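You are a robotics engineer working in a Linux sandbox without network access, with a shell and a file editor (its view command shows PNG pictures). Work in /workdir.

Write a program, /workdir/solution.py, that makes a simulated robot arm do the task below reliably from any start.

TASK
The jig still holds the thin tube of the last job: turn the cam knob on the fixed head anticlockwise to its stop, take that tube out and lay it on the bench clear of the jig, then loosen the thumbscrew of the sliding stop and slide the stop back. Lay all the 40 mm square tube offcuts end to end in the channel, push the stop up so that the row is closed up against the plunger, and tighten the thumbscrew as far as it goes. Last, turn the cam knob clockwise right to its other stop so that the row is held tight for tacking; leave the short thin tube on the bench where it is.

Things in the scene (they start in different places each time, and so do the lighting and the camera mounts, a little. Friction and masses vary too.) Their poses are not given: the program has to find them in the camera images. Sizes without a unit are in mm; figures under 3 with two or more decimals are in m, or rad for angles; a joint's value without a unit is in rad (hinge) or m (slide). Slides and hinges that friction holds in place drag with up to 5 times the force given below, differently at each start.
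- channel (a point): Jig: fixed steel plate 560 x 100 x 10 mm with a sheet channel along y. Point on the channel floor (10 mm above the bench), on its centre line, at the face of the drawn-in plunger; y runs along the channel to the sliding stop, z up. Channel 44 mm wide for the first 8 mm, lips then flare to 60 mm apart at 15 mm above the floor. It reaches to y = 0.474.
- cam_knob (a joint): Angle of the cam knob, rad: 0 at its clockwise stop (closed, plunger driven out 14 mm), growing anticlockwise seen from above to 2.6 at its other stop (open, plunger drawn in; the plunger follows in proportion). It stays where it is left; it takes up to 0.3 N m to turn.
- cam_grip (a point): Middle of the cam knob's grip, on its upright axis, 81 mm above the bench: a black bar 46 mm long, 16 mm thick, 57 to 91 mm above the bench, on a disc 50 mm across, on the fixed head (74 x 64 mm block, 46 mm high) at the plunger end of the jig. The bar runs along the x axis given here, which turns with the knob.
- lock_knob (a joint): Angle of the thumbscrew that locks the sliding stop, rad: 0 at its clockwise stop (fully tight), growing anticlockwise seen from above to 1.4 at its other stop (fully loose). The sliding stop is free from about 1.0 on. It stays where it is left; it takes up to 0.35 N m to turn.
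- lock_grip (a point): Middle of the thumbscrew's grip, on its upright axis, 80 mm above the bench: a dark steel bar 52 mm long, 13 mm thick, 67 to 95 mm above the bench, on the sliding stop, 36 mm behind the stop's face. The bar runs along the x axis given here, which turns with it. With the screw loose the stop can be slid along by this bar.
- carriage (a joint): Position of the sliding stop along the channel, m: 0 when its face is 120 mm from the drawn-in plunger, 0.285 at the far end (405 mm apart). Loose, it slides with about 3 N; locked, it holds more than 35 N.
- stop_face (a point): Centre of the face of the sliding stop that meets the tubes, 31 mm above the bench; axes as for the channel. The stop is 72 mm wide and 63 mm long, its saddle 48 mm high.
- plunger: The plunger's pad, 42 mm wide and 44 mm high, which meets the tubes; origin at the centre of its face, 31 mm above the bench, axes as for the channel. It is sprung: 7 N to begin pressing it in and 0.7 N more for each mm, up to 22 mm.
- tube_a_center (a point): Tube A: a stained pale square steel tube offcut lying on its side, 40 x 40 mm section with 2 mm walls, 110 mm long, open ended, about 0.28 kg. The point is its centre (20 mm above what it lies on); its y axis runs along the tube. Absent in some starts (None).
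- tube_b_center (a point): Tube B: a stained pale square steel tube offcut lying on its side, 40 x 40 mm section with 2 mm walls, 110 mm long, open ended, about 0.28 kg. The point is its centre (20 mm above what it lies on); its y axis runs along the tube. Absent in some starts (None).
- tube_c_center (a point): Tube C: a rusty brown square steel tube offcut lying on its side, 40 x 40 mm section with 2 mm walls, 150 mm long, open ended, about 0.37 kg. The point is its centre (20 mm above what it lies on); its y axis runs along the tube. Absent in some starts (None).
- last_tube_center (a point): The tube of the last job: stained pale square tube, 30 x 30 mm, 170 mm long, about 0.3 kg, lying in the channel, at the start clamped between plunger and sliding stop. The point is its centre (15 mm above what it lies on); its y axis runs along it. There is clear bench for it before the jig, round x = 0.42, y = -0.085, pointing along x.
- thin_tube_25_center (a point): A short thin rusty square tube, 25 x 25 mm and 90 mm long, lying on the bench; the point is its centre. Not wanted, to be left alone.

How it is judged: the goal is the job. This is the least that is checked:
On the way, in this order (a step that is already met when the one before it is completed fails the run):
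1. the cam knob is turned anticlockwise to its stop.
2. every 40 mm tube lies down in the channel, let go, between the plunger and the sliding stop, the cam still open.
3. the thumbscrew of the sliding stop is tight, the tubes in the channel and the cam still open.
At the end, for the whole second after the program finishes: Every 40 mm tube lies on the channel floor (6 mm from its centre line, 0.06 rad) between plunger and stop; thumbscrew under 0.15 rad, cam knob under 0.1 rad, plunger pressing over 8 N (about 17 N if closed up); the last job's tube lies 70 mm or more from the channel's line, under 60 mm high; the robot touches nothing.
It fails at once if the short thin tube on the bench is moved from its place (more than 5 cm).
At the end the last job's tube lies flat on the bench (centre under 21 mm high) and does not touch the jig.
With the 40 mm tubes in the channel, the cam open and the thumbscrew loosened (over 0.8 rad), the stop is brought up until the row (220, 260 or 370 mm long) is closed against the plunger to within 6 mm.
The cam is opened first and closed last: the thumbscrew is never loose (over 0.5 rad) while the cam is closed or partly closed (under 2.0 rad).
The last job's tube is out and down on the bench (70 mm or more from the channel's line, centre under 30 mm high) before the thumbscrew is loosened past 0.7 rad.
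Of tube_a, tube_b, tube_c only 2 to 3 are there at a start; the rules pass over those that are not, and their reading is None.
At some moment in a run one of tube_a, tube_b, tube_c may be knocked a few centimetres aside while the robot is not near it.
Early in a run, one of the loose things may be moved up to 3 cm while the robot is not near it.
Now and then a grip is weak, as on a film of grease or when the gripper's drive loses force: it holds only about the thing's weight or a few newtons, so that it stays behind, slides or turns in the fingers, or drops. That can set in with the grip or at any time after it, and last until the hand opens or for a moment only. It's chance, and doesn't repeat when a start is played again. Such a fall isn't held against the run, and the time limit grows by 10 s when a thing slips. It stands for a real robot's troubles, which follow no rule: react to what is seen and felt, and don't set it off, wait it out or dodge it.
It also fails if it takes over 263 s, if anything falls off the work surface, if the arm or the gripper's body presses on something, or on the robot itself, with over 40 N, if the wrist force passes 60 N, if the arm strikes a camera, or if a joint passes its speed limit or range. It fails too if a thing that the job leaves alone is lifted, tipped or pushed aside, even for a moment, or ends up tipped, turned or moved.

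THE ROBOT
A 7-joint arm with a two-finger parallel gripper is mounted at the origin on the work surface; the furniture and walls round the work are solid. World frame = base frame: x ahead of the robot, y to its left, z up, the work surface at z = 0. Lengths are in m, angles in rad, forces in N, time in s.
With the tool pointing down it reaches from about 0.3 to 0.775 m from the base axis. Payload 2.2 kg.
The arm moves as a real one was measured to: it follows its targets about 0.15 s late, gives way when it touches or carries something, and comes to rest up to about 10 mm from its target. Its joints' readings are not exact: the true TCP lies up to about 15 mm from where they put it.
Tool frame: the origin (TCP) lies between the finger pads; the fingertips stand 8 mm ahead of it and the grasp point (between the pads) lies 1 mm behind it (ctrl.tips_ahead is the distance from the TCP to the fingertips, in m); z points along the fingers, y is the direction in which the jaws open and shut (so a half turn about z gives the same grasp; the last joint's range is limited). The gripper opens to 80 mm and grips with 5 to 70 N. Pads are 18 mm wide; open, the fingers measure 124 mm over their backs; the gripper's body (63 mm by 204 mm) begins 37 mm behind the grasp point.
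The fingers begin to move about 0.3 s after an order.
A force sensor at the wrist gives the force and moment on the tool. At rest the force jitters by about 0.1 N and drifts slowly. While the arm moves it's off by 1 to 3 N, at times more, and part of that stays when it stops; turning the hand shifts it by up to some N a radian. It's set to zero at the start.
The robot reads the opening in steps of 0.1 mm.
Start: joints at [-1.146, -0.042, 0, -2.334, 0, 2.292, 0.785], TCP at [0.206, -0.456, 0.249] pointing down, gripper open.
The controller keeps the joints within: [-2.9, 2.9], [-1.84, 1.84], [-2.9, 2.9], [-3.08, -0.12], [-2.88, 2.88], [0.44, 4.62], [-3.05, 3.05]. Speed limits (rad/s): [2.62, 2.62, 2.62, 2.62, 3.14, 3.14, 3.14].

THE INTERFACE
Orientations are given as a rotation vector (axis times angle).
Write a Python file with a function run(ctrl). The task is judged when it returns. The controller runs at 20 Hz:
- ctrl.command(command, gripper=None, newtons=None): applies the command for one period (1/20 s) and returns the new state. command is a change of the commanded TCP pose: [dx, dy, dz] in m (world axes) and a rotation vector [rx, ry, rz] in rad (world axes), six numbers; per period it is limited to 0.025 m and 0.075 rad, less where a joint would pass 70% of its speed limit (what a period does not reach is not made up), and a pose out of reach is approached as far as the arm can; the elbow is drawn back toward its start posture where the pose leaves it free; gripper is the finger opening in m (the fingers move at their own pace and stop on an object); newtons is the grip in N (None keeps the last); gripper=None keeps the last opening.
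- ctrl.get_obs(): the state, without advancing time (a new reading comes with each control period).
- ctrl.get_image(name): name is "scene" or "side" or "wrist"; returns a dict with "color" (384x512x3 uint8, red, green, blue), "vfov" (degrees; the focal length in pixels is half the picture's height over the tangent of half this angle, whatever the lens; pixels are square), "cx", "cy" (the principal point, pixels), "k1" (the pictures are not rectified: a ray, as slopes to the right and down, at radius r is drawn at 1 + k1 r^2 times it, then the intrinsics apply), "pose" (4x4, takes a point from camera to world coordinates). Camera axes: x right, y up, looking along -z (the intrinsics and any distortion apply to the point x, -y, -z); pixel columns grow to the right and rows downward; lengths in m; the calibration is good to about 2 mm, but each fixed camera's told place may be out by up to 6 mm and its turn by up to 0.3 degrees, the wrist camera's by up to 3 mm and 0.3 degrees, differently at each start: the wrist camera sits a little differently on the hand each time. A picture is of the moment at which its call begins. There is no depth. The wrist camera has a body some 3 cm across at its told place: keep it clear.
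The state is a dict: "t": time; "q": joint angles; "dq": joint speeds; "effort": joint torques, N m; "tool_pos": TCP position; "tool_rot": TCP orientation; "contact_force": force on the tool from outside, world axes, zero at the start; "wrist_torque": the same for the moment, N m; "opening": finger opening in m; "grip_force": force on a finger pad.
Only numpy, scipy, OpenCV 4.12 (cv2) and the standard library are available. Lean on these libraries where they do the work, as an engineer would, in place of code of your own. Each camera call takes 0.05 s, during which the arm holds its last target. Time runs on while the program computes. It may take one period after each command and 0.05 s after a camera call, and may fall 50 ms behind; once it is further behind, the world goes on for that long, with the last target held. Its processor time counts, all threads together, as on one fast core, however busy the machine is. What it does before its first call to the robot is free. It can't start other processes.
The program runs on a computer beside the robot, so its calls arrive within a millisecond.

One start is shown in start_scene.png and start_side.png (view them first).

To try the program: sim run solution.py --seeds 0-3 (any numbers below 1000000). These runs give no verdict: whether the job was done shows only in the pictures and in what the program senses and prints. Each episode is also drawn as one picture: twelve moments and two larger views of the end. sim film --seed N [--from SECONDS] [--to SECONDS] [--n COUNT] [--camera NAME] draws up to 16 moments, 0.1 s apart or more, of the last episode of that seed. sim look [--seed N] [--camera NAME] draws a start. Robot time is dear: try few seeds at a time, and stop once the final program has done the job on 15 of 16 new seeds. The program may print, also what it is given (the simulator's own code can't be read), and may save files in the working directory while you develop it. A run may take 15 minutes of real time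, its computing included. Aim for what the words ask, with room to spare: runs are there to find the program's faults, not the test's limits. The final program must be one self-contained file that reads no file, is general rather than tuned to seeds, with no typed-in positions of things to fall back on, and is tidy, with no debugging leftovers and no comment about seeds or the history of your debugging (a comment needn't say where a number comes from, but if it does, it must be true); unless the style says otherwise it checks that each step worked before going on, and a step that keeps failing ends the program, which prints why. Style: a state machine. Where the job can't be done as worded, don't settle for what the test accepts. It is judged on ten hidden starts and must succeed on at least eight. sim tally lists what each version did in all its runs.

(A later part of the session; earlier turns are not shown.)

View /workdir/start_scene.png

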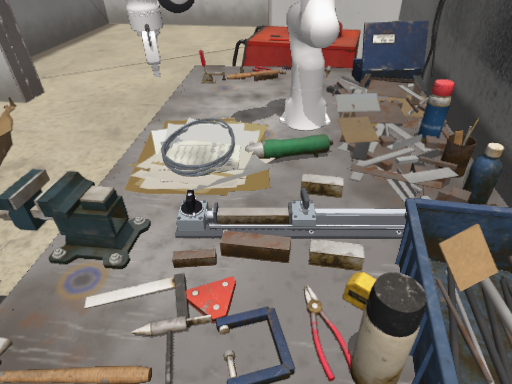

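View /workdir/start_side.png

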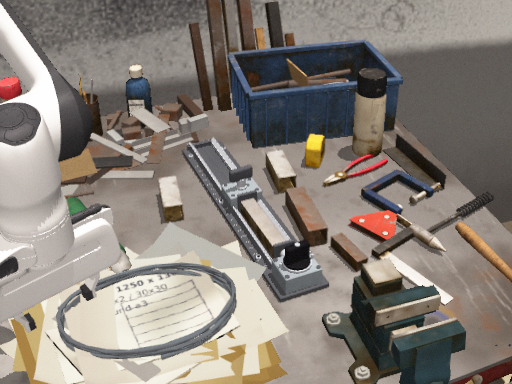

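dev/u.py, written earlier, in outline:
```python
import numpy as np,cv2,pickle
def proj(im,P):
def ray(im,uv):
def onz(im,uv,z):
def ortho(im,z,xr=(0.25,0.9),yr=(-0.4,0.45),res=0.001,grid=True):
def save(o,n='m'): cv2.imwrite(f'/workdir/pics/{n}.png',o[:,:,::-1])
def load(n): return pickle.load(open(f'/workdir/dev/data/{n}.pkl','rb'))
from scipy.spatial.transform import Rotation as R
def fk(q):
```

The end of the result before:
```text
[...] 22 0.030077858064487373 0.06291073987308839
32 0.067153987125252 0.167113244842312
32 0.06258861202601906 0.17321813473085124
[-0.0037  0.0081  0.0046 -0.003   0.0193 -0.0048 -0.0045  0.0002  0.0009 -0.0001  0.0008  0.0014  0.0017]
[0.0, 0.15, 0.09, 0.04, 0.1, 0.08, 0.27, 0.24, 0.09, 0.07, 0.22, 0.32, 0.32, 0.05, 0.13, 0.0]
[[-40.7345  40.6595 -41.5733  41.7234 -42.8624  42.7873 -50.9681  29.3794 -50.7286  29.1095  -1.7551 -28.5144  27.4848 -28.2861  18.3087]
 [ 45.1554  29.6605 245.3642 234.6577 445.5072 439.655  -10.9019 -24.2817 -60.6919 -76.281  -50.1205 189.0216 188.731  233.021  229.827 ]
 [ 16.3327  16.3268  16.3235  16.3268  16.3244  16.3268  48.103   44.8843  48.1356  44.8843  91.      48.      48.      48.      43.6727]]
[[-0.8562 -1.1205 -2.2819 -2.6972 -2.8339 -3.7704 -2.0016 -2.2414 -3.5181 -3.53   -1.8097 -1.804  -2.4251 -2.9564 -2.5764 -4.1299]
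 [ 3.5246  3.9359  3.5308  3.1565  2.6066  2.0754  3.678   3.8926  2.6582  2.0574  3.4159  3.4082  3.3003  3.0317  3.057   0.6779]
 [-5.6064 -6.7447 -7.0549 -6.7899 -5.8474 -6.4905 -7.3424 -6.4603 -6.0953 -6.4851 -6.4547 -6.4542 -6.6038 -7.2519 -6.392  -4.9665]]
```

```bash
cd /workdir/dev; cat > t2.py <<'E'
from u import *
x,W=load('cal_s6');d=load('s6')
for im in d:
    if im['name']=='wrist':
        q=im['obs']['q'];im['pose']=fk(q+x[:7])@np.linalg.inv(fk(q))@im['pose']@se3(x[7:10],x[10:13])
def blend(idx,z,xr,yr): 
    o=np.mean([ortho(d[i],z,xr,yr,.0007) for i in idx],0).astype(np.uint8);cv2.putText(o,str(z),(150,30),0,.8,(255,0,0),2);return o
a=np.hstack([blend([6,12],z,(.58,.82),(.15,.39)) for z in(.10,.12,.14,.16,.18)])
b=np.hstack([blend([0,1],z,(.58,.82),(-.54,-.30)) for z in(.08,.10,.12,.14,.16)])
c=np.hstack([blend([3,14],z,(.28,.52),(-.24,0)) for z in(.0,.01,.02,.03,.04)])
e=np.hstack([blend([12,17],z,(.66,.90),(0.0,0.24)) for z in(.03,.045,.06,.075,.09)])
save(np.vstack([a,b,c,e]))
E
python3 t2.py
```

View /workdir/pics/m.png

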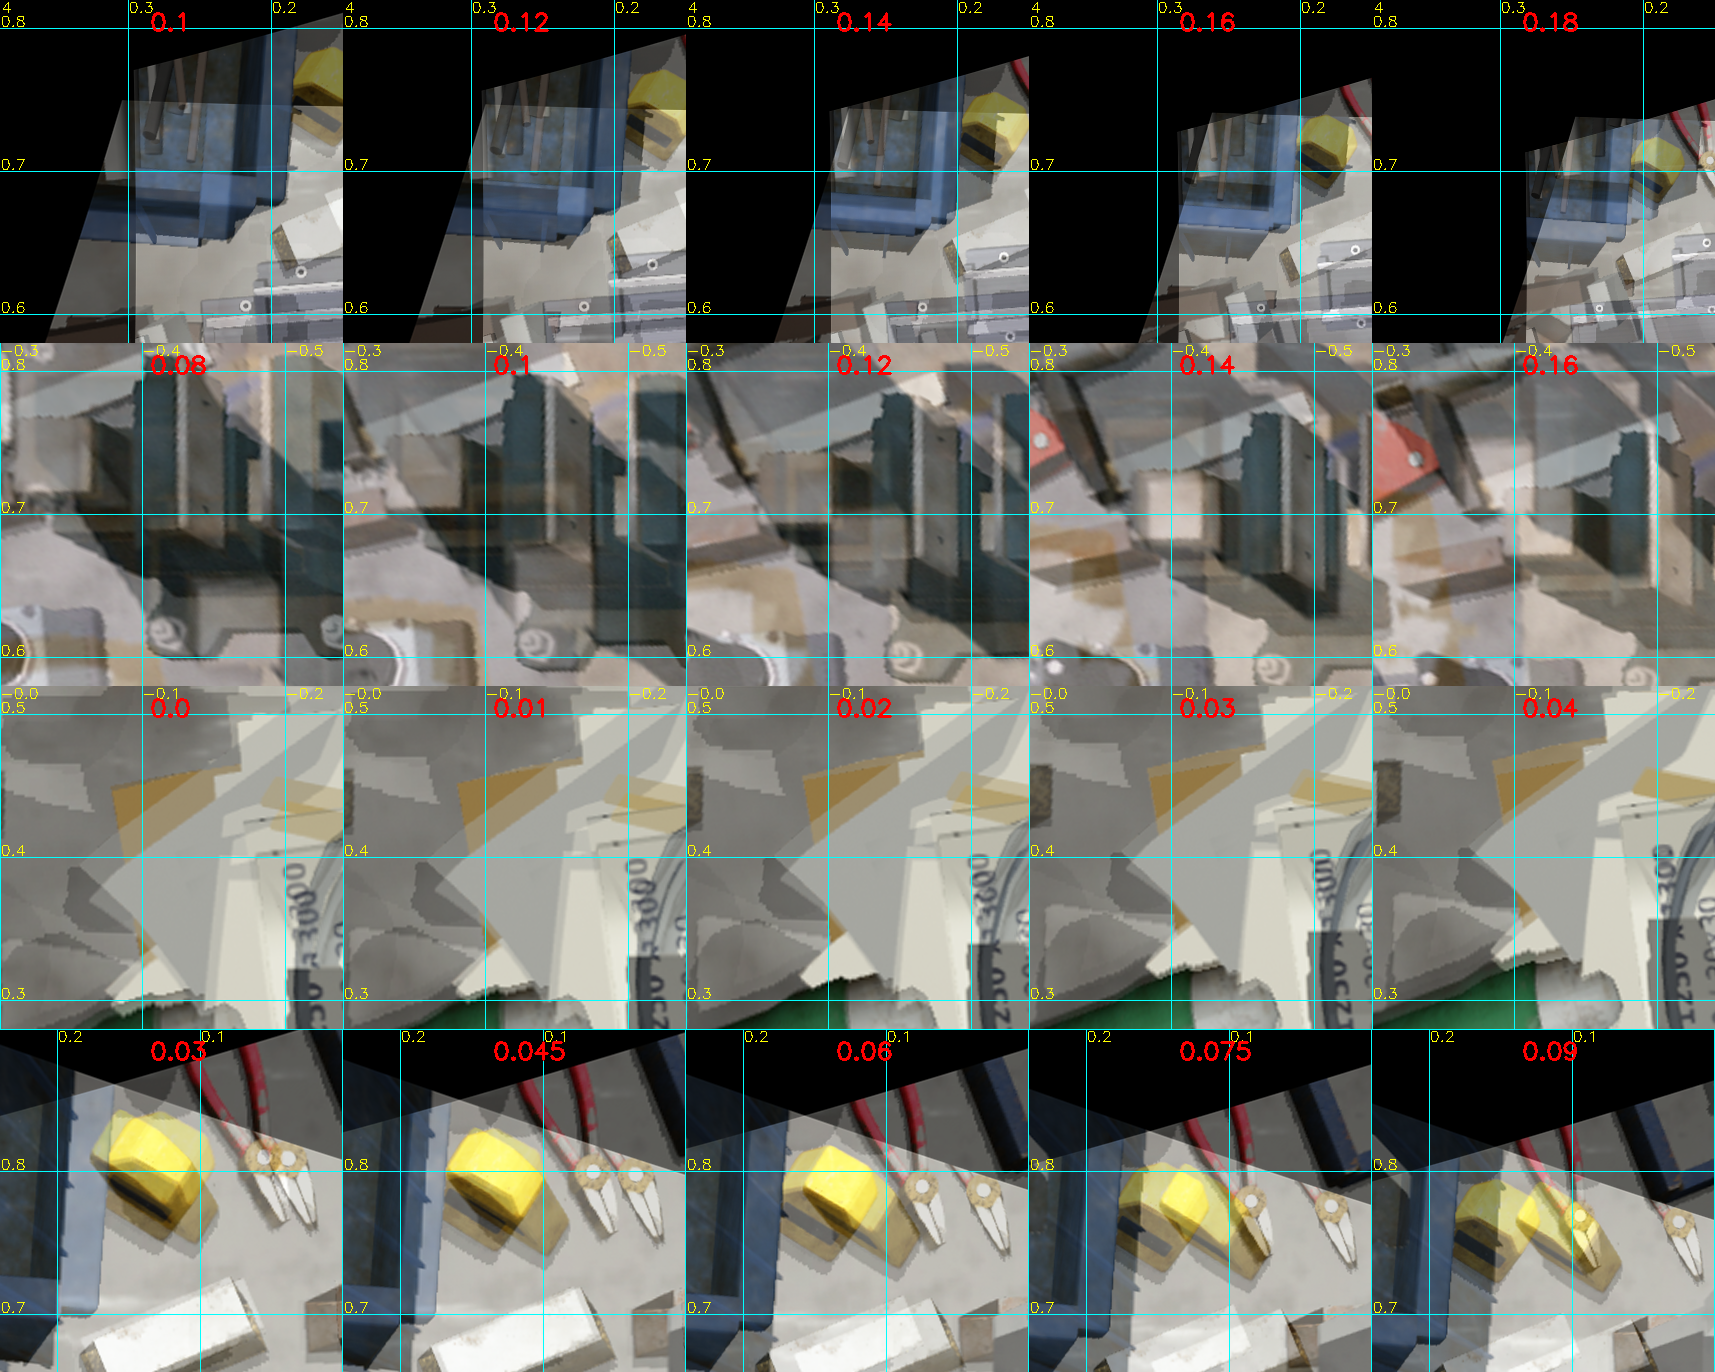

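```bash
cd /workdir/dev; cat > p1_head.py <<'E'
"""Reload a tube-welding jig: a state machine that works from the wrist camera and the force sensor.

The bolt heads and screws of the jig serve as landmarks. Every picture of them refines the jig's
pose, the joint offsets and the camera mount, so that arm and jig share one accurate frame.
Tubes and knob bars are found by matching the edges of boxes to the pictures.
"""
from collections import deque, namedtuple

import cv2
import numpy as np
from scipy.ndimage import maximum_filter
from scipy.optimize import least_squares, minimize
from scipy.spatial.transform import Rotation

cv2.setNumThreads(1)

# Arm: modified Denavit-Hartenberg rows (a, d, alpha), flange to TCP, and the period.
DH = [(0, 0.333, 0), (0, 0, -np.pi / 2), (0, 0.316, np.pi / 2), (0.0825, 0, np.pi / 2),
      (-0.0825, 0.384, -np.pi / 2), (0, 0, np.pi / 2), (0.088, 0, np.pi / 2)]
TOOL_LENGTH, TOOL_TWIST = 0.2112, -np.pi / 4
DT = 0.05

# Jig, in its own frame: origin on the bench under the face of the drawn-in plunger, y along the channel.
FLOOR_Z = 0.010
CAM_Y = -0.0411
LOCK_BEHIND_FACE = 0.036
STOP_MIN, STOP_MAX = 0.120, 0.405
LANDMARKS = ([("bolt", (x, y, 0.015)) for x in (-0.0411, 0.0411) for y in (0.04, 0.24, 0.44)]
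             + [("screw", (x, CAM_Y + y, 0.0464)) for x in (-0.0308, 0.0308) for y in (-0.025, 0.025)]
             + [("dot", (0.0, CAM_Y, 0.0911))])
STOP_SCREWS = np.array([(x, LOCK_BEHIND_FACE + y, 0.0483) for x in (-0.027, 0.027) for y in (-0.0208, 0.0208)])

Kind = namedtuple("Kind", "name side length most")
PALE = Kind("pale offcut", 0.040, 0.110, 2)
RUSTY = Kind("rusty offcut", 0.040, 0.150, 1)
OLD = Kind("last job's tube", 0.030, 0.170, 1)
Tube = namedtuple("Tube", "kind pose score")

Knob = namedtuple("Knob", "name length thickness bottom top travel")
CAM = Knob("cam knob", 0.046, 0.016, 0.057, 0.091, 2.6)
LOCK = Knob("thumbscrew", 0.052, 0.013, 0.067, 0.095, 1.4)


class StepFailed(Exception):
    """A step did not have its effect; it may be tried again."""


# ---------------------------------------------------------------- geometry

def pose(position=(0, 0, 0), rotvec=(0, 0, 0)):
    T = np.eye(4)
    T[:3, :3] = cv2.Rodrigues(np.array(rotvec, float))[0]
    T[:3, 3] = position
    return T


def planar(x, y, z=0.0, yaw=0.0):
    return pose((x, y, z), (0, 0, yaw))


def apply(T, points):
    return np.asarray(points) @ T[:3, :3].T + T[:3, 3]


def yaw_of(T):
    return np.arctan2(T[1, 0], T[0, 0])


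def wrap(angle, period=2 * np.pi):
    return (angle + period / 2) % period - period / 2


def difference(A, B):
    """Translation and rotation vector, in world axes, that take pose B to pose A."""
    return np.r_[A[:3, 3] - B[:3, 3], Rotation.from_matrix(A[:3, :3] @ B[:3, :3].T).as_rotvec()]


def displaced(T, step):
    """Pose T moved by a translation and turned about its own origin, both in world axes."""
    out = pose(T[:3, 3] + step[:3], step[3:])
    out[:3, :3] = out[:3, :3] @ T[:3, :3]
    return out


def hand_pose(position, yaw, lean=0.0):
    """Tool pointing down with the camera towards `yaw`; a lean tips the hand away from the camera's side."""
    return planar(*position, yaw) @ pose(rotvec=(0, -lean, 0)) @ pose(rotvec=(np.pi, 0, 0))


def forward_kinematics(q):
    """TCP poses for joint angles of shape (..., 7)."""
    T = np.eye(4)
    for (a, d, alpha), angle in zip(DH, np.moveaxis(q, -1, 0)):
        turn = np.zeros(np.shape(angle) + (4, 4)) + np.eye(4)
        turn[..., 0, 0] = turn[..., 1, 1] = np.cos(angle)
        turn[..., 1, 0] = np.sin(angle)
        turn[..., 0, 1] = -turn[..., 1, 0]
        turn[..., 2, 3] = d
        T = T @ pose((a, 0, 0), (alpha, 0, 0)) @ turn
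    return T @ planar(0, 0, TOOL_LENGTH, TOOL_TWIST)


E
cat > p2_vision.py <<'E'
# ---------------------------------------------------------------- pictures

class View:
    """One wrist picture, with the joint readings it was taken at."""

    FINGER_ROW = 288  # the fingers hide part of the rows below

    def __init__(self, image, q):
        self.q = np.array(q)
        self.pose = np.array(image["pose"])
        self.mount = np.linalg.inv(forward_kinematics(self.q)) @ self.pose
        self.rgb = image["color"].astype(np.float32)
        self.focal = len(self.rgb) / 2 / np.tan(np.radians(image["vfov"]) / 2)
        self.centre = np.array([image["cx"], image["cy"]])
        self.k1 = image["k1"]
        # On a logarithmic scale a feature has the same contrast in light and in shadow.
        log = np.log(self.rgb + 12)
        self.grey = cv2.transform(log, np.full((1, 3), 1 / 3))
        smooth = cv2.GaussianBlur(log, (0, 0), 0.8)
        gx, gy = (cv2.Sobel(smooth, cv2.CV_32F, *order, scale=1 / 8) for order in ((1, 0), (0, 1)))
        self.tensor = cv2.merge([cv2.transform(g, np.full((1, 3), 1 / 3)) for g in (gx * gx, gx * gy, gy * gy)])

    def pixels(self, camera_points):
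        slope = camera_points[..., :2] / camera_points[..., 2:] * (-1, 1)
        r2 = np.minimum(slope[..., :1] ** 2 + slope[..., 1:] ** 2, 2.0)
        return self.centre + self.focal * slope * (1 + self.k1 * r2)

    def project(self, points):
        return self.pixels((points - self.pose[:3, 3]) @ self.pose[:3, :3])

    def shows(self, uv, margin=3):
        return ((uv[..., 0] > margin) & (uv[..., 0] < self.rgb.shape[1] - 1 - margin)
                & (uv[..., 1] > margin) & (uv[..., 1] < self.FINGER_ROW - margin))


def sample(image, uv):
    """Values of an image at a list or a grid of pixel positions."""
    grid = uv.astype(np.float32).reshape(len(uv), -1, 2)
    values = cv2.remap(image, grid, None, cv2.INTER_LINEAR, borderMode=cv2.BORDER_REPLICATE)
    return values.reshape(uv.shape[:-1] + image.shape[2:])


def plane_grid(xs, ys, z):
    return np.stack(np.broadcast_arrays(xs[:, None], ys[None, :], z), -1)


def landmark_response(view, kind, grid, step):
    """Correlation of a round landmark's pattern with the picture, at each point of a level grid."""
    radius, inner, outer = {"bolt": (0.0075, 0.0025, 0.0055), "screw": (0.0065, 0.0044, 1.0),
                            "dot": (0.0080, -1.0, 0.0055)}[kind]
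    n = int(radius / step)
    r = np.hypot(*np.mgrid[-n:n + 1, -n:n + 1]) * step
    pattern = cv2.GaussianBlur(((r > inner) & (r < outer)).astype(np.float32), (0, 0), 0.0007 / step)
    uv = view.project(grid)
    patch = sample(view.grey, uv)
    patch -= patch.mean()
    match = np.pad(cv2.matchTemplate(patch, pattern, cv2.TM_CCOEFF_NORMED), n)
    spread = cv2.blur(patch * patch, pattern.shape) - cv2.blur(patch, pattern.shape) ** 2
    return np.maximum(match, 0) * view.shows(uv, 6) * (spread > 0.04 ** 2)


def find_landmark(view, kind, point, reach):
    """Pixel position of the landmark expected within `reach` of a point, or None."""
    if not view.shows(view.project(point), 8):
        return None
    step = 0.0004
    offsets = np.arange(-reach - 0.008, reach + 0.008, step)
    grid = point + plane_grid(offsets, offsets, 0.0)
    match = landmark_response(view, kind, grid, step)
    i, j = np.unravel_index(match.argmax(), match.shape)
    if match[i, j] < 0.72:
        return None
    weight = np.maximum(match[i - 2:i + 3, j - 2:j + 3] - 0.85 * match[i, j], 0)
    return view.project(np.average(grid[i - 2:i + 3, j - 2:j + 3].reshape(-1, 3), 0, weight.ravel()))


def search_jig(views):
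    """Rough pose of the jig: where its landmarks together match best, anywhere in front of the robot."""
    step = 0.001
    xs, ys = np.arange(0.40, 0.76, step), np.arange(-0.40, 0.36, step)
    maps = {}
    for kind, (_, _, z) in dict(LANDMARKS).items():
        grid = plane_grid(xs, ys, z)
        best = np.max([landmark_response(view, kind, grid, step) for view in views], 0)
        maps[kind] = maximum_filter(best ** 3, 9)[::2, ::2]
    found = []
    for yaw in np.arange(-0.4, 0.4, 0.008):
        turn = planar(0, 0, 0, yaw)
        votes = sum(np.roll(maps[kind], -np.rint(apply(turn, point)[:2] / (2 * step)).astype(int), (0, 1))
                    for kind, point in LANDMARKS)
        i, j = np.unravel_index(votes.argmax(), votes.shape)
        found.append((votes[i, j], xs[2 * i], ys[2 * j], yaw))
    return np.array(max(found)[1:])


class Calibration:
    """Joint offsets, camera mount and jig pose, fitted to all sightings of the jig's landmarks."""

    # Prior spread of the offsets of joints 2 to 7 (that of joint 1 only turns the whole world) and of the mount.
    SPREAD = np.array([0.015] * 5 + [0.005] + [0.002] * 3 + [0.004] * 3)

    def __init__(self):
        self.x = np.zeros(15)
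        self.sightings = []

    @property
    def jig(self):
        return planar(self.x[12], self.x[13], 0, self.x[14])

    def tool(self, q):
        return forward_kinematics(q + np.r_[0, self.x[:6]])

    def correct(self, view):
        view.pose = self.tool(view.q) @ view.mount @ pose(self.x[6:9], self.x[9:12])

    def start(self, views):
        """Find the jig from scratch."""
        self.x[:] = 0
        for view in views:
            self.correct(view)
        self.x[12:] = search_jig(views)
        for reach in (0.009, 0.004):
            self.sightings = []
            self.add(views, reach)
        if len({tuple(point) for _, point, _ in self.sightings}) < 7:
            raise StepFailed("the jig was not found in the pictures")

    def add(self, views, reach=0.004):
        """Take in the landmarks that these views show, fit again and correct the views' poses."""
        known = len(self.sightings)
        for view in views:
            self.correct(view)
            for kind, point in LANDMARKS:
                uv = find_landmark(view, kind, apply(self.jig, point), reach)
                if uv is not None:
                    self.sightings.append((view, point, uv))
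        if len(self.sightings) > known:
            self.fit()
        for view in views:
            self.correct(view)

    def fit(self):
        views, points, seen = zip(*self.sightings)
        q, mounts = np.array([v.q for v in views]), np.array([v.mount for v in views])
        points, seen = np.array(points), np.array(seen)

        def residuals(x):
            cameras = forward_kinematics(q + np.r_[0, x[:6]]) @ mounts @ pose(x[6:9], x[9:12])
            world = apply(planar(x[12], x[13], 0, x[14]), points)
            local = np.einsum("ni,nij->nj", world - cameras[:, :3, 3], cameras[:, :3, :3])
            return np.r_[((views[0].pixels(local) - seen) / 0.3).ravel(), x[:12] / self.SPREAD]

        self.x = least_squares(residuals, self.x, loss="soft_l1", x_scale=0.01, ftol=1e-4, max_nfev=25).x


def edge_strength(across, along):
    """0 to 1: how clearly squared gradients across and along a line show an edge there."""
    g = np.maximum(np.sqrt(np.maximum(across, 0)) - np.sqrt(np.maximum(along, 0)), 0)
    return g / (g + 0.03)


class BoxEdges:
    """The edges that views should show of a box near a given pose, and how well the pictures bear them out."""

    def __init__(self, views, size, T, hidden_below=-1.0, inset=0.002):
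        half = np.array(size) / 2
        self.parts = []
        for view in views:
            eye = apply(np.linalg.inv(T), view.pose[:3, 3])
            points, directions, labels = [], [], []
            for label, (axis, s1, s2) in enumerate((a, s1, s2) for a in range(3) for s1 in (-1, 1) for s2 in (-1, 1)):
                b, c = (axis + 1) % 3, (axis + 2) % 3
                if s1 * eye[b] > half[b] or s2 * eye[c] > half[c]:
                    edge = np.zeros((max(int(size[axis] / 0.005), 5), 3))
                    edge[:, axis] = np.linspace(inset - half[axis], half[axis] - inset, len(edge))
                    edge[:, b], edge[:, c] = s1 * half[b], s2 * half[c]
                    points.append(edge)
                    directions.append(np.tile(np.eye(3)[axis], (len(edge), 1)))
                    labels += [label] * len(edge)
            points, directions = np.vstack(points), np.vstack(directions)
            world = apply(T, points)
            uv = view.project(world)
            keep = view.shows(uv) & (world[:, 2] > hidden_below)
            if keep.any():
                tangent = (view.project(apply(T, points + 0.001 * directions)) - uv)[keep]
                tx, ty = (tangent / np.linalg.norm(tangent, axis=1, keepdims=True)).T
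                forms = np.array([[ty * ty, -2 * tx * ty, tx * tx], [tx * tx, 2 * tx * ty, ty * ty]])
                self.parts.append((view, points[keep], forms, np.array(labels)[keep]))

    def strengths(self, T):
        return np.concatenate([np.zeros(0)] + [
            edge_strength(*np.einsum("fkn,nk->fn", forms, sample(view.tensor, view.project(apply(T, points)))))
            for view, points, forms, _ in self.parts])

    def score(self, T):
        return self.strengths(T).mean() if self.parts else 0.0

    def by_edge(self, T, labels):
        """Mean strength of each of the given edges; 0 for one that no view shows."""
        strengths = self.strengths(T)
        owner = np.concatenate([np.zeros(0)] + [part[3] for part in self.parts])
        return np.array([strengths[owner == k].sum() / max((owner == k).sum(), 1) for k in labels])


def bar_pose(knob, jig, y, angle):
    return jig @ planar(0, y, (knob.bottom + knob.top) / 2, angle)


def find_bar_angle(views, knob, jig, y):
    """Angle of a knob's bar from the jig's x axis."""
    size = (knob.length - 0.001, knob.thickness, knob.top - knob.bottom)
    angles = knob.travel / 2 + np.arange(-np.pi / 2, np.pi / 2, 0.025)
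    poses = [bar_pose(knob, jig, y, angle) for angle in angles]
    scores = np.array([BoxEdges(views, size, T, knob.bottom + 0.006, 0.005).score(T) for T in poses])
    return angles[np.convolve(scores, (1, 2, 3, 2, 1), "same").argmax()]


def find_stop(views, jig):
    """Distance of the sliding stop's face from the drawn-in plunger, from the screws on its saddle."""
    step = 0.0005
    xs, ys = np.arange(-0.038, 0.038, step), np.arange(STOP_MIN - 0.02, STOP_MAX + 0.09, step)
    faces = np.arange(STOP_MIN - 0.005, STOP_MAX + 0.006, step)
    grid = apply(jig, plane_grid(xs, ys, STOP_SCREWS[0, 2]))
    match = np.max([landmark_response(view, "screw", grid, step) for view in views], 0)
    screws = np.array([np.interp(faces + y, ys, match[abs(xs - x) < 0.001].max(0)) for x, y, _ in STOP_SCREWS])
    best = (screws ** 3).sum(0).argmax()
    if (screws[:, best] > 0.6).sum() < 3:
        raise StepFailed("the sliding stop was not found in the pictures")
    return faces[best]


def rectangle_candidates(views, kinds, z, centre, reach):
    """Places on a level square round `centre` where the views show the outline of a tube's top."""
    step = 0.002
    offsets = np.arange(-reach - 0.08, reach + 0.08, step)
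    grid = plane_grid(centre[0] + offsets, centre[1] + offsets, z)
    n = len(offsets)
    tensor, count = np.zeros((n, n, 3), np.float32), np.zeros((n, n, 1), np.float32)
    for view in views:
        uv = view.project(grid)
        patch = np.log(sample(cv2.GaussianBlur(view.rgb, (0, 0), 0.8), uv) + 12)
        gx, gy = (cv2.Sobel(patch, cv2.CV_32F, *order, scale=1 / 8) for order in ((0, 1), (1, 0)))
        own = np.dstack([(gx * gx).mean(2), (gx * gy).mean(2), (gy * gy).mean(2)])
        shown = view.shows(uv)[..., None]
        tensor += shown * own / (own[..., :1] + own[..., 2:] + 0.04 ** 2)
        count += shown
    tensor /= np.maximum(count, 1)
    middle = ((n - 1) / 2,) * 2
    best = {kind: np.zeros((2, n, n), np.float32) for kind in kinds}
    for yaw in np.arange(-np.pi / 2, np.pi / 2, np.pi / 60):
        turn = cv2.getRotationMatrix2D(middle, -np.degrees(yaw), 1)
        c, s = np.cos(2 * yaw), np.sin(2 * yaw)
        signed = cv2.warpAffine(cv2.transform(tensor, np.array([[c, 2 * s, -c]])), turn, (n, n))
        for kind in kinds:
            w, h = round(kind.side / step), round(kind.length / step)
            sides = np.maximum(cv2.blur(signed, (h - 4, 1)), 0)
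            ends = np.maximum(-cv2.blur(signed, (1, w - 3)), 0)
            four = [np.roll(sides, w // 2, 0), np.roll(sides, w // 2 - w, 0),
                    np.roll(ends, h // 2, 1), np.roll(ends, h // 2 - h, 1)]
            score = (four[0] + 0.1) * (four[1] + 0.1) * (four[2] + 0.1) * (four[3] + 0.1)
            score = cv2.warpAffine(score, turn, (n, n), flags=cv2.INTER_LINEAR | cv2.WARP_INVERSE_MAP)
            better = score > best[kind][0]
            best[kind][0][better], best[kind][1][better] = score[better], yaw
    found = []
    for kind, (score, yaws) in best.items():
        peaks = np.argwhere((score == maximum_filter(score, 9)) & (score > 0.003))
        found += [Tube(kind, planar(*grid[i, j, :2], z - kind.side / 2, yaws[i, j]), score[i, j]) for i, j in peaks]
    return sorted(found, key=lambda tube: -tube.score)


E
cat > t3.py <<'E'
import sys,time
exec(open('p1_head.py').read()+open('p2_vision.py').read())
from u import load,save
np.set_printoptions(precision=4,suppress=True,linewidth=160)
out=[]
for name in ['s6','s7','s8']:
    d=load(name);t=time.process_time();V={i:View(im,im['obs']['q']) for i,im in enumerate(d) if im['name']=='wrist'};print('view',(time.process_time()-t)/len(V))
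    t=time.process_time();C=Calibration();C.start([V[4],V[6]]);print(name,time.process_time()-t,len(C.sightings),C.x)
    def rel(): return np.array([apply(np.linalg.inv(C.jig),C.tool(V[i].q)[:3,3]) for i in(9,8,16,18)]).ravel()*1000
    print(rel().round(1))
    for i in [9,13,15,17,8,11,10,12,5,7,14,16,18]:
        t=time.process_time();C.add([V[i]]);print(i,round(time.process_time()-t,2),len(C.sightings),rel().round(1))
    print(C.x)
    for v in V.values():C.correct(v)
    for i in [4,5,6,7,8,11,13,14,16,17]:
        try:
            y=find_stop([V[i]],C.jig);t=time.process_time();print(i,round(y,4),round(find_bar_angle([V[i]],LOCK,C.jig,y+.036),3),round(time.process_time()-t,2),end=' | ')
        except StepFailed: print(i,'no',end=' | ')
    print('\ncam',[round(find_bar_angle([V[i]],CAM,C.jig,CAM_Y),3) for i in(4,9,10,13,14,15)])
    t=time.process_time();c=rectangle_candidates([V[4],V[6]],[PALE,RUSTY],.04,(.56,0),.25);print(time.process_time()-t)
    for k in c[:10]:print(k.kind.name,k.pose[:2,3],round(yaw_of(k.pose),2),k.score)
E
python3 t3.py
```

```text
view 0.0077300778333333365
s6 0.3183124780000002 9 [ 0.0102  0.0016 -0.0082  0.0162  0.0015  0.0009  0.      0.0002 -0.0004  0.0011  0.0003 -0.0005  0.6035 -0.2327  0.0879]
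[   8.8  -34.3  179.6   17.1  283.9  167.1   87.1  180.6  188.9 -150.4  327.   149. ]
9 0.03 15 [   9.2  -34.5  181.6   17.4  283.7  168.8   87.3  180.6  190.8 -150.   326.8  150.3]
13 0.03 21 [   8.7  -35.9  182.2   17.1  282.2  169.3   87.   179.1  191.4 -150.4  325.3  150.6]
15 0.02 23 [   8.7  -35.9  182.4   17.2  282.1  169.6   87.1  179.   191.7 -150.3  325.2  150.7]
17 0.02 25 [   8.6  -36.   182.5   17.2  282.1  169.7   87.1  178.9  191.8 -150.2  325.3  150.8]
8 0.02 27 [   8.6  -36.   182.5   17.5  282.2  169.7   87.2  178.9  191.8 -149.8  325.5  150.9]
11 0.0 27 [   8.6  -36.   182.5   17.5  282.2  169.7   87.2  178.9  191.8 -149.8  325.5  150.9]
10 0.02 30 [   8.5  -36.2  184.1   17.4  282.   171.1   87.1  178.7  193.4 -149.9  325.2  151.9]
12 0.01 31 [   8.5  -36.2  184.    17.5  282.   171.    87.1  178.7  193.3 -149.8  325.3  151.8]
5 0.02 36 [   8.5  -36.3  184.    17.5  281.9  171.1   87.1  178.7  193.3 -149.8  325.3  151.9]
7 0.02 39 [   8.6  -36.4  182.9   17.7  281.9  170.1   87.3  178.6  192.2 -149.5  325.3  151.3]
14 0.02 45 [   8.6  -36.4  182.5   17.8  281.9  169.8   87.3  178.5  191.8 -149.4  325.4  151.1]
16 0.01 46 [   8.6  -36.4  182.5   17.8  281.9  169.8   87.3  178.5  191.8 -149.4  325.4  151.1]
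18 0.0 46 [   8.6  -36.4  182.5   17.8  281.9  169.8   87.3  178.5  191.8 -149.4  325.4  151.1]
[ 0.0075  0.0032 -0.0045  0.019  -0.0042 -0.0013 -0.0021  0.0012 -0.0029  0.0013 -0.0022 -0.0005  0.6045 -0.2295  0.0917]
4 0.1845 -0.021 0.03 | 5 0.1845 0.029 0.03 | 6 0.1845 0.104 0.03 | 7 0.184 0.079 0.04 | 8 0.184 0.154 0.04 | 11 no | 13 0.1845 0.054 0.03 | 14 no | 16 no | 17 0.1845 0.104 0.03 | 
cam [np.float64(0.279), np.float64(0.229), np.float64(0.104), np.float64(0.229), np.float64(0.279), np.float64(0.229)]
0.2605696310000001
pale offcut [0.442 0.058] 0.0 0.7503301
pale offcut [0.68  0.128] 0.42 0.678132
rusty offcut [ 0.706 -0.064] 0.05 0.3433434
rusty offcut [ 0.552 -0.31 ] 0.1 0.10433381
pale offcut [ 0.588 -0.096] 0.1 0.09893474
pale offcut [0.576 0.174] 0.1 0.095909566
pale offcut [ 0.592 -0.16 ] 0.1 0.09475808
rusty offcut [0.576 0.158] 0.1 0.092862785
rusty offcut [ 0.59 -0.14] 0.1 0.09252052
rusty offcut [ 0.59  -0.116] 0.1 0.09250691
view 0.0052103198888888945
s7 0.25481852299999996 9 [ 0.0082  0.0035 -0.0076  0.0181 -0.0003  0.0002 -0.0001  0.0002 -0.0002  0.0003  0.0007  0.0002  0.6013 -0.1964  0.0667]
[  10.1  -69.2  181.1   11.1  249.2  168.5   83.4  147.5  190.4 -157.3  288.2  150. ]
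9 0.02 13 [  10.5  -69.2  182.3   11.1  248.9  169.4   83.6  147.6  191.5 -157.5  287.9  150.6]
13 0.03 19 [   9.4  -68.7  182.4   10.2  249.4  169.5   82.6  148.1  191.6 -158.3  288.4  150.7]
15 0.02 22 [   9.7  -68.4  182.7   10.2  249.7  169.7   82.6  148.5  191.9 -158.3  288.7  150.9]
17 0.02 24 [   9.7  -68.4  182.5   10.2  249.8  169.5   82.7  148.5  191.7 -158.3  288.7  150.7]
8 0.02 25 [   9.7  -68.4  182.6   10.3  249.9  169.7   82.7  148.6  191.8 -158.1  289.   151. ]
11 0.0 25 [   9.7  -68.4  182.6   10.3  249.9  169.7   82.7  148.6  191.8 -158.1  289.   151. ]
10 0.03 29 [   9.5  -68.9  183.8   10.3  249.5  170.8   82.6  148.   193.1 -158.1  288.5  151.7]
12 0.02 30 [   9.5  -68.9  183.8   10.4  249.4  170.9   82.6  148.   193.1 -158.   288.5  151.7]
5 0.02 37 [   9.5  -69.   183.6   10.4  249.4  170.6   82.7  147.9  192.9 -158.   288.5  151.6]
7 0.02 40 [   9.5  -69.   183.2   10.5  249.4  170.3   82.7  147.9  192.5 -157.8  288.5  151.4]
14 0.02 44 [   9.6  -69.   182.7   10.6  249.5  169.9   82.8  147.9  192.  -157.7  288.6  151.1]
16 0.01 46 [   9.6  -69.   182.7   10.6  249.5  169.9   82.8  147.9  192.  -157.7  288.6  151.2]
18 0.0 46 [   9.6  -69.   182.7   10.6  249.5  169.9   82.8  147.9  192.  -157.7  288.6  151.2]
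[ 0.0068  0.0032 -0.0054  0.0184 -0.0029  0.0003  0.0001  0.0008 -0.0014  0.0022  0.0004 -0.      0.6023 -0.1969  0.0661]
4 0.185 0.054 0.03 | 5 no | 6 0.1845 0.154 0.03 | 7 no | 8 0.185 0.079 0.03 | 11 0.185 0.154 0.03 | 13 no | 14 no | 16 no | 17 0.185 0.329 0.03 | 
cam [np.float64(0.229), np.float64(0.129), np.float64(0.104), np.float64(0.204), np.float64(0.254), np.float64(0.204)]
0.2538904040000003
pale offcut [0.444 0.068] 0.05 0.82000244
pale offcut [0.686 0.106] 0.31 0.6296423
rusty offcut [0.588 0.126] 0.05 0.4182855
rusty offcut [ 0.688 -0.056] -0.05 0.33656308
rusty offcut [ 0.59  -0.088] 0.05 0.2753594
pale offcut [0.582 0.208] 0.05 0.14156996
pale offcut [0.65  0.316] 0.0 0.13632812
rusty offcut [0.584 0.19 ] 0.05 0.1101333
pale offcut [ 0.588 -0.068] 0.05 0.09860272
pale offcut [ 0.592 -0.128] 0.05 0.08791522
view 0.003392780611111146
s8 0.26333528499999925 9 [ 0.0098  0.007  -0.0059  0.0164 -0.0014 -0.0017 -0.      0.0001 -0.0002  0.0008  0.0018  0.002   0.6119 -0.1872  0.1642]
[  -7.4  -75.5  180.6   23.7  241.6  168.1   86.   133.4  189.9 -140.3  296.3  149.8]
9 0.04 13 [  -7.2  -76.   182.2   23.7  240.6  169.3   86.2  133.   191.4 -140.2  295.5  150.6]
13 0.03 19 [  -8.   -75.6  182.3   23.1  241.   169.4   85.5  133.3  191.5 -140.7  296.   150.7]
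15 0.03 24 [  -7.9  -75.1  181.5   22.8  241.5  168.6   85.4  133.8  190.7 -141.2  296.3  150.1]
17 0.02 26 [  -8.   -75.2  181.6   22.8  241.5  168.8   85.3  133.7  190.8 -141.2  296.3  150.2]
8 0.02 28 [  -8.2  -75.3  181.8   23.1  241.7  169.1   85.3  133.7  191.1 -140.7  296.7  150.6]
11 0.02 29 [  -8.3  -75.5  182.1   23.2  241.4  169.4   85.4  133.4  191.4 -140.6  296.4  150.8]
10 0.03 34 [  -8.4  -75.9  182.6   23.2  241.1  169.9   85.3  132.9  192.  -140.6  296.1  151.1]
12 0.02 36 [  -8.4  -76.   182.6   23.3  241.   169.9   85.3  132.8  192.  -140.5  296.   151.1]
5 0.03 43 [  -8.4  -75.9  182.6   23.2  241.   169.9   85.3  132.9  192.  -140.5  296.   151.1]
7 0.02 46 [  -8.3  -75.9  182.3   23.3  241.1  169.6   85.4  133.   191.6 -140.4  296.2  150.9]
14 0.02 51 [  -8.3  -75.9  182.2   23.3  241.1  169.5   85.4  133.   191.5 -140.4  296.2  150.9]
16 0.02 53 [  -8.3  -75.8  182.2   23.3  241.1  169.5   85.4  133.   191.5 -140.4  296.2  150.8]
18 0.0 53 [  -8.3  -75.8  182.2   23.3  241.1  169.5   85.4  133.   191.5 -140.4  296.2  150.8]
[ 0.0079  0.0044 -0.0048  0.0196 -0.0034 -0.0034  0.0001  0.0012 -0.0009  0.0008  0.001   0.0029  0.6125 -0.188   0.1637]
4 0.185 0.029 0.03 | 5 no | 6 0.185 0.104 0.03 | 7 0.185 0.054 0.03 | 8 0.185 0.029 0.03 | 11 0.1845 -0.171 0.03 | 13 0.185 0.104 0.04 | 14 no | 16 no | 17 0.185 0.179 0.04 | 
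cam [np.float64(0.229), np.float64(0.129), np.float64(0.179), np.float64(0.179), np.float64(0.254), np.float64(0.204)]
0.283260995
pale offcut [0.554 0.216] 0.16 0.67841434
pale offcut [0.684 0.096] 0.05 0.5384532
rusty offcut [0.55  0.238] 0.16 0.3415829
rusty offcut [ 0.702 -0.07 ] -0.16 0.29256642
pale offcut [0.65  0.326] 0.0 0.27159804
pale offcut [0.57 0.11] 0.16 0.24832314
pale offcut [0.66  0.326] 0.0 0.23230089
pale offcut [0.686 0.312] 1.52 0.13639033
rusty offcut [0.558 0.194] 0.16 0.09814182
rusty offcut [ 0.59  -0.074] 0.16 0.0760823
```

```bash
cd /workdir/dev; cat > p3_tubes.py <<'E'
TOP_EDGES = (1, 3, 6, 7)  # labels that BoxEdges gives to the two ends and the two long edges of a box's top


def tube_size(kind):
    return kind.side, kind.length, kind.side


def in_channel(T, jig, across=0.010):
    """Whether a tube at this pose lies in line with the channel and on its floor."""
    local = np.linalg.inv(jig) @ T
    return (abs(local[0, 3]) < across and 0 < local[1, 3] < STOP_MAX and local[2, 3] < FLOOR_Z + 0.024
            and np.hypot(local[0, 1], local[2, 1]) < 0.08)


def fit_tube(views, kind, T, jig, tilted=False):
    """Move a tube's pose until its edges lie on those in the pictures: in the plane, or freely if it may be tilted."""
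    steps = np.diag([0.002, 0.002, 0.002, 0.04, 0.15, 0.03])[[0, 1, 2, 3, 4, 5] if tilted else [0, 1, 5]]
    hidden_below = LIP_Z if in_channel(T, jig) else -1.0
    for scale in (2.0, 1.0, 0.5) if tilted else (1.0, 0.4):
        edges = BoxEdges(views, tube_size(kind), T, hidden_below)

        def moved(u, T=T):
            return T @ pose(*np.split(u @ steps, 2))

        simplex = scale * np.vstack([np.zeros(len(steps)), np.eye(len(steps))])
        T = moved(minimize(lambda u: -edges.score(moved(u)), simplex[0], method="Nelder-Mead",
                           options=dict(initial_simplex=simplex, xatol=0.1, fatol=0.003, maxfev=25 * len(steps))).x)
    edges = BoxEdges(views, tube_size(kind), T, hidden_below)
    return Tube(kind, T, np.sqrt(edges.score(T) * np.sort(edges.by_edge(T, TOP_EDGES))[:2].mean()))


def face_colours(views, tube, jig):
    """Colours seen on a tube's top and on its other faces, relative to the mean tint and brightness of the pictures."""
    half = np.array(tube_size(tube.kind)) / 2
    spread = np.linspace(-0.75, 0.75, 6)
    patch = plane_grid(spread, spread, 1.0).reshape(-1, 3)
    lowest = LIP_Z + 0.008 if in_channel(tube.pose, jig) else 0.0
    top, sides = [np.zeros((0, 3))], [np.zeros((0, 3))]
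    for view in views:
        eye = apply(np.linalg.inv(tube.pose), view.pose[:3, 3])
        for axis in range(3):
            if abs(eye[axis]) - half[axis] > 0.12 * np.linalg.norm(eye):
                points = apply(tube.pose, np.roll(patch, axis + 1, 1) * half * np.sign(eye[axis]))
                uv = view.project(points)
                seen = view.shows(uv) & (points[:, 2] > lowest)
                (top if axis == 2 else sides).append(sample(view.rgb, uv)[seen] / view.white)
    return np.vstack(top), np.vstack(sides)


E
python3 - <<'E'
s=open('p2_vision.py').read()
s=s.replace("        # On a log","        self.white = np.median(self.rgb[:self.FINGER_ROW:6, ::6].reshape(-1, 3), 0)\n        # On a log")
open('p2_vision.py','w').write(s)
s=open('p1_head.py').read()
s=s.replace("FLOOR_Z = 0.010\n","FLOOR_Z, LIP_Z = 0.010, 0.025\n")
open('p1_head.py','w').write(s)
E
cat > t4.py <<'E'
import sys,time
exec(open('p1_head.py').read()+open('p2_vision.py').read()+open('p3_tubes.py').read())
from u import load,save
np.set_printoptions(precision=3,suppress=True,linewidth=160)
for name in ['s6','s7','s8']:
    d=load(name);V={i:View(im,im['obs']['q']) for i,im in enumerate(d) if im['name']=='wrist'}
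    C=Calibration();C.start([V[4],V[6]]);C.add([V[i] for i in(9,13,15,17)])
    for v in V.values():C.correct(v)
    for idx,kinds in (([4,6],[PALE,RUSTY]),([15,17],[PALE,RUSTY]),([16],[RUSTY]),([18],[PALE]),([14],[OLD])):
      vs=[V[i] for i in idx];print(name,idx)
      c=rectangle_candidates(vs,kinds,.04,(.56,0),.25)
      for k in c[:8 if len(idx)>1 else 3]:
        t=time.process_time();f=fit_tube(vs,k.kind,k.pose,C.jig);t=time.process_time()-t;a,b=face_colours(vs,f,C.jig)
        if not len(a):continue
        print('  %-6s'%k.kind.name[:5],f.pose[:2,3]*1000,'%.3f c%.2f s%.2f t%.2f'%(yaw_of(f.pose),k.score,f.score,t),'top %.2f rb %.2f'%(np.median(a[:,1]),np.median(a[:,0]/a[:,2])),len(b),'side %.2f %.2f rb %.2f'%(np.median(b[:,1]),np.percentile(b[:,1],85),np.median(b[:,0]/(b[:,2]+.02))) if len(b) else '')
E
python3 t4.py
```

```text
s6 [4, 6]
  pale   [440.961  56.901] 0.001 c0.78 s0.71 t0.01 top 1.41 rb 0.94 108 side 0.31 0.45 rb 1.79
  pale   [680.732 126.042] 0.396 c0.65 s0.75 t0.01 top 1.45 rb 0.92 67 side 0.30 0.47 rb 1.69
  rusty  [704.701 -65.05 ] 0.059 c0.33 s0.61 t0.01 top 0.93 rb 1.19 36 side 0.38 0.49 rb 1.45
  pale   [575.252 173.254] 0.077 c0.10 s0.49 t0.01 top 0.61 rb 0.81 87 side 1.08 1.25 rb 0.85
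  pale   [ 591.783 -161.149] 0.082 c0.10 s0.55 t0.01 top 1.39 rb 0.94 18 side 0.50 1.46 rb 1.19
  rusty  [ 590.143 -141.167] 0.081 c0.10 s0.57 t0.01 top 1.41 rb 0.93 18 side 0.49 1.49 rb 1.20
  rusty  [576.472 157.76 ] 0.081 c0.10 s0.52 t0.01 top 0.64 rb 0.81 15 side 1.00 1.14 rb 0.84
  pale   [586.174 -97.523] 0.077 c0.09 s0.54 t0.01 top 1.39 rb 0.92 18 side 0.64 1.40 rb 1.14
s6 [15, 17]
  pale   [455.581 117.095] -0.011 c1.23 s0.80 t0.01 top 1.40 rb 0.92 72 side 0.38 0.55 rb 1.66
  rusty  [568.794 140.53 ] 0.090 c0.80 s0.77 t0.01 top 0.71 rb 0.81 6 side 0.43 0.44 rb 0.78
  pale   [680.84  125.569] 0.408 c0.55 s0.70 t0.01 top 1.43 rb 0.91 36 side 0.33 0.43 rb 1.48
  rusty  [704.377 -64.721] 0.067 c0.38 s0.60 t0.01 top 0.87 rb 1.18 76 side 0.21 0.27 rb 1.51
  pale   [ 598.231 -101.284] 0.069 c0.36 s0.60 t0.01 top 1.21 rb 0.99 11 side 0.87 1.11 rb 1.01
  rusty  [ 589.22  -117.552] 0.083 c0.31 s0.64 t0.01 top 1.21 rb 1.01 6 side 1.31 1.32 rb 0.98
  rusty  [ 599.023 -114.245] 0.087 c0.31 s0.56 t0.01 top 1.20 rb 0.99 11 side 0.90 1.02 rb 1.00
  pale   [604.965 -17.903] -1.479 c0.31 s0.48 t0.01 top 1.14 rb 0.87 3 side 1.17 1.24 rb 0.98
s6 [16]
  rusty  [704.576 -64.808] 0.063 c0.43 s0.66 t0.01 top 0.91 rb 1.15 36 side 0.24 0.27 rb 1.34
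  rusty  [ 587.104 -116.299] 0.080 c0.06 s0.56 t0.01 top 1.35 rb 0.93 5 side 0.72 0.76 rb 1.02
  rusty  [754.72  -87.513] 1.518 c0.05 s0.27 t0.01 top 1.12 rb 0.94 0 
s6 [18]
  pale   [454.375 105.738] -0.004 c0.08 s0.42 t0.01 top 1.33 rb 0.98 36 side 1.31 1.31 rb 0.98
  pale   [454.497 117.221] -0.013 c0.07 s0.49 t0.01 top 1.61 rb 0.96 36 side 0.52 0.68 rb 1.81
  pale   [382.812 121.638] 1.376 c0.05 s0.28 t0.01 top 1.08 rb 1.01 36 side 0.77 1.19 rb 0.98
s6 [14]
  last   [ 594.743 -131.192] 0.080 c0.92 s0.89 t0.01 top 1.31 rb 1.00 0 
  last   [550.756 -22.862] -1.511 c0.07 s0.40 t0.01 top 0.97 rb 0.96 36 side 0.60 0.87 rb 0.86
  last   [591.495 -81.637] 0.062 c0.06 s0.47 t0.01 top 1.27 rb 0.99 0 
s7 [4, 6]
  pale   [444.752  65.145] 0.065 c0.81 s0.76 t0.01 top 1.42 rb 0.93 108 side 0.24 0.33 rb 1.63
  pale   [686.292 101.712] 0.276 c0.69 s0.79 t0.01 top 1.39 rb 0.93 36 side 0.27 0.33 rb 1.61
  rusty  [588.621 122.001] 0.061 c0.41 s0.59 t0.01 top 0.60 rb 0.81 16 side 0.71 1.20 rb 0.85
  rusty  [686.88  -60.268] -0.068 c0.31 s0.62 t0.01 top 0.97 rb 1.17 36 side 0.28 0.33 rb 1.36
  rusty  [588.159 -89.615] 0.053 c0.29 s0.59 t0.01 top 1.15 rb 0.94 18 side 0.37 0.59 rb 1.19
  pale   [583.755 206.377] 0.050 c0.16 s0.52 t0.01 top 0.44 rb 0.81 109 side 0.69 1.43 rb 0.79
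  pale   [655.75 320.36] -0.116 c0.15 s0.32 t0.01 top 0.79 rb 0.57 72 side 0.28 0.93 rb 0.95
  rusty  [585.19  180.307] 0.053 c0.11 s0.52 t0.01 top 0.35 rb 0.81 14 side 0.73 1.20 rb 0.84
s7 [15, 17]
  pale   [444.925  64.56 ] 0.058 c1.00 s0.80 t0.01 top 1.35 rb 0.89 72 side 0.32 0.57 rb 1.52
  rusty  [687.182 -59.974] -0.082 c0.44 s0.62 t0.01 top 0.97 rb 1.17 80 side 0.18 0.28 rb 1.41
  pale   [589.146 -61.549] 0.035 c0.43 s0.57 t0.01 top 1.25 rb 0.92 6 side 0.67 0.72 rb 1.00
  pale   [686.563 101.912] 0.292 c0.37 s0.63 t0.01 top 1.44 rb 0.88 36 side 0.34 0.45 rb 1.44
  rusty  [590.396 -91.263] 0.039 c0.36 s0.67 t0.01 top 1.21 rb 0.98 6 side 0.57 0.59 rb 0.98
  rusty  [446.676  44.314] 0.073 c0.34 s0.52 t0.01 top 1.33 rb 0.90 36 side 0.29 0.94 rb 1.47
  rusty  [575.812 178.487] 0.062 c0.30 s0.68 t0.01 top 0.84 rb 0.79 6 side 0.50 0.71 rb 0.77
  rusty  [443.724  84.144] 0.053 c0.25 s0.48 t0.01 top 1.32 rb 0.90 72 side 0.44 0.62 rb 1.47
s7 [16]
  rusty  [686.802 -61.114] -0.070 c0.35 s0.63 t0.01 top 0.65 rb 1.09 0 
  rusty  [562.571  16.17 ] -1.483 c0.11 s0.34 t0.01 top 0.66 rb 0.79 36 side 0.58 1.06 rb 0.79
  rusty  [586.666 -76.801] 0.047 c0.06 s0.47 t0.00 top 1.20 rb 0.89 6 side 0.33 0.37 rb 1.16
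s7 [18]
  pale   [395.409  42.628] 0.059 c0.19 s0.57 t0.00 top 0.86 rb 1.09 0 
  pale   [392.668  85.755] 0.072 c0.07 s0.34 t0.01 top 0.83 rb 1.10 36 side 1.54 1.58 rb 1.07
  pale   [460.222  92.79 ] -1.593 c0.05 s0.14 t0.01 top 0.87 rb 1.13 36 side 0.67 0.69 rb 1.09
s7 [14]
  last   [ 592.35  -100.146] 0.046 c0.64 s0.79 t0.01 top 0.74 rb 0.95 0 
  last   [ 593.631 -126.779] 0.054 c0.17 s0.51 t0.01 top 0.73 rb 0.95 0 
  last   [526.204 -31.433] 0.056 c0.07 s0.17 t0.01 top 0.48 rb 0.94 36 side 0.54 0.63 rb 0.91
s8 [4, 6]
  pale   [555.805 212.511] 0.167 c0.62 s0.55 t0.01 top 0.72 rb 0.83 107 side 0.68 1.34 rb 0.80
  pale   [684.167  92.794] 0.049 c0.54 s0.74 t0.01 top 1.41 rb 0.91 36 side 0.34 0.41 rb 1.71
  pale   [655.108 319.877] -0.014 c0.36 s0.28 t0.01 top 0.75 rb 0.50 36 side 0.29 0.89 rb 0.51
  rusty  [550.629 234.355] 0.182 c0.35 s0.51 t0.01 top 0.71 rb 0.83 106 side 0.67 1.33 rb 0.81
  rusty  [700.627 -73.443] -0.147 c0.35 s0.62 t0.01 top 0.97 rb 1.18 36 side 0.39 0.69 rb 1.46
  pale   [570.724 106.004] 0.168 c0.24 s0.55 t0.01 top 0.52 rb 0.82 18 side 0.73 1.25 rb 0.82
  rusty  [558.092 190.871] 0.141 c0.10 s0.51 t0.01 top 0.69 rb 0.83 13 side 0.71 1.27 rb 0.81
  pale   [678.832 320.181] -0.102 c0.08 s0.11 t0.01 top 0.44 rb 0.63 36 side 0.24 0.39 rb 0.49
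s8 [15, 17]
  pale   [681.97  114.059] 0.166 c0.39 s0.61 t0.01 top 1.49 rb 0.85 72 side 0.40 0.55 rb 1.48
  rusty  [705.906 -33.29 ] -0.160 c0.38 s0.59 t0.01 top 1.08 rb 1.14 78 side 0.22 0.27 rb 1.49
  rusty  [ 607.579 -132.845] 0.136 c0.18 s0.47 t0.01 top 1.10 rb 1.01 12 side 0.19 0.32 rb 0.88
  rusty  [679.64  127.946] 0.160 c0.17 s0.49 t0.01 top 1.49 rb 0.85 72 side 0.68 1.26 rb 0.97
  rusty  [600.587 -82.158] 0.139 c0.13 s0.55 t0.01 top 1.08 rb 0.98 10 side 1.15 1.19 rb 0.97
  pale   [ 605.585 -117.585] 0.148 c0.13 s0.49 t0.01 top 1.11 rb 1.02 12 side 0.30 0.37 rb 1.09
  rusty  [755.223 258.919] -0.590 c0.11 s0.28 t0.01 top 0.27 rb 0.67 36 side 1.26 1.37 rb 0.91
  pale   [548.301 193.546] 0.161 c0.10 s0.55 t0.01 top 0.76 rb 0.80 6 side 0.76 0.76 rb 0.79
s8 [16]
  rusty  [705.996 -33.343] -0.169 c0.36 s0.65 t0.01 top 0.87 rb 1.14 36 side 0.35 0.44 rb 1.36
  rusty  [754.002 -90.121] -1.615 c0.10 s0.36 t0.01 top 0.80 rb 0.93 0 
  rusty  [592.981 -69.43 ] 0.018 c0.09 s0.40 t0.01 top 1.00 rb 0.95 36 side 0.94 1.15 rb 0.81
s8 [18]
  pale   [464.713  96.624] -1.397 c0.04 s0.20 t0.01 top 1.41 rb 1.00 36 side 1.17 1.65 rb 0.95
  pale   [462.506  79.149] -1.589 c0.03 s0.21 t0.01 top 1.43 rb 0.99 36 side 1.00 1.02 rb 0.98
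  pale   [538.753 101.98 ] 0.150 c0.02 s0.29 t0.01 top 1.10 rb 0.86 36 side 0.98 1.13 rb 0.83
s8 [14]
  last   [597.373 -92.04 ] 0.151 c1.01 s0.88 t0.01 top 0.83 rb 1.01 0 
  last   [ 601.623 -119.902] 0.151 c0.23 s0.67 t0.01 top 0.67 rb 1.01 0 
  last   [ 590.084 -121.05 ] -0.055 c0.15 s0.37 t0.01 top 0.66 rb 0.99 0
```

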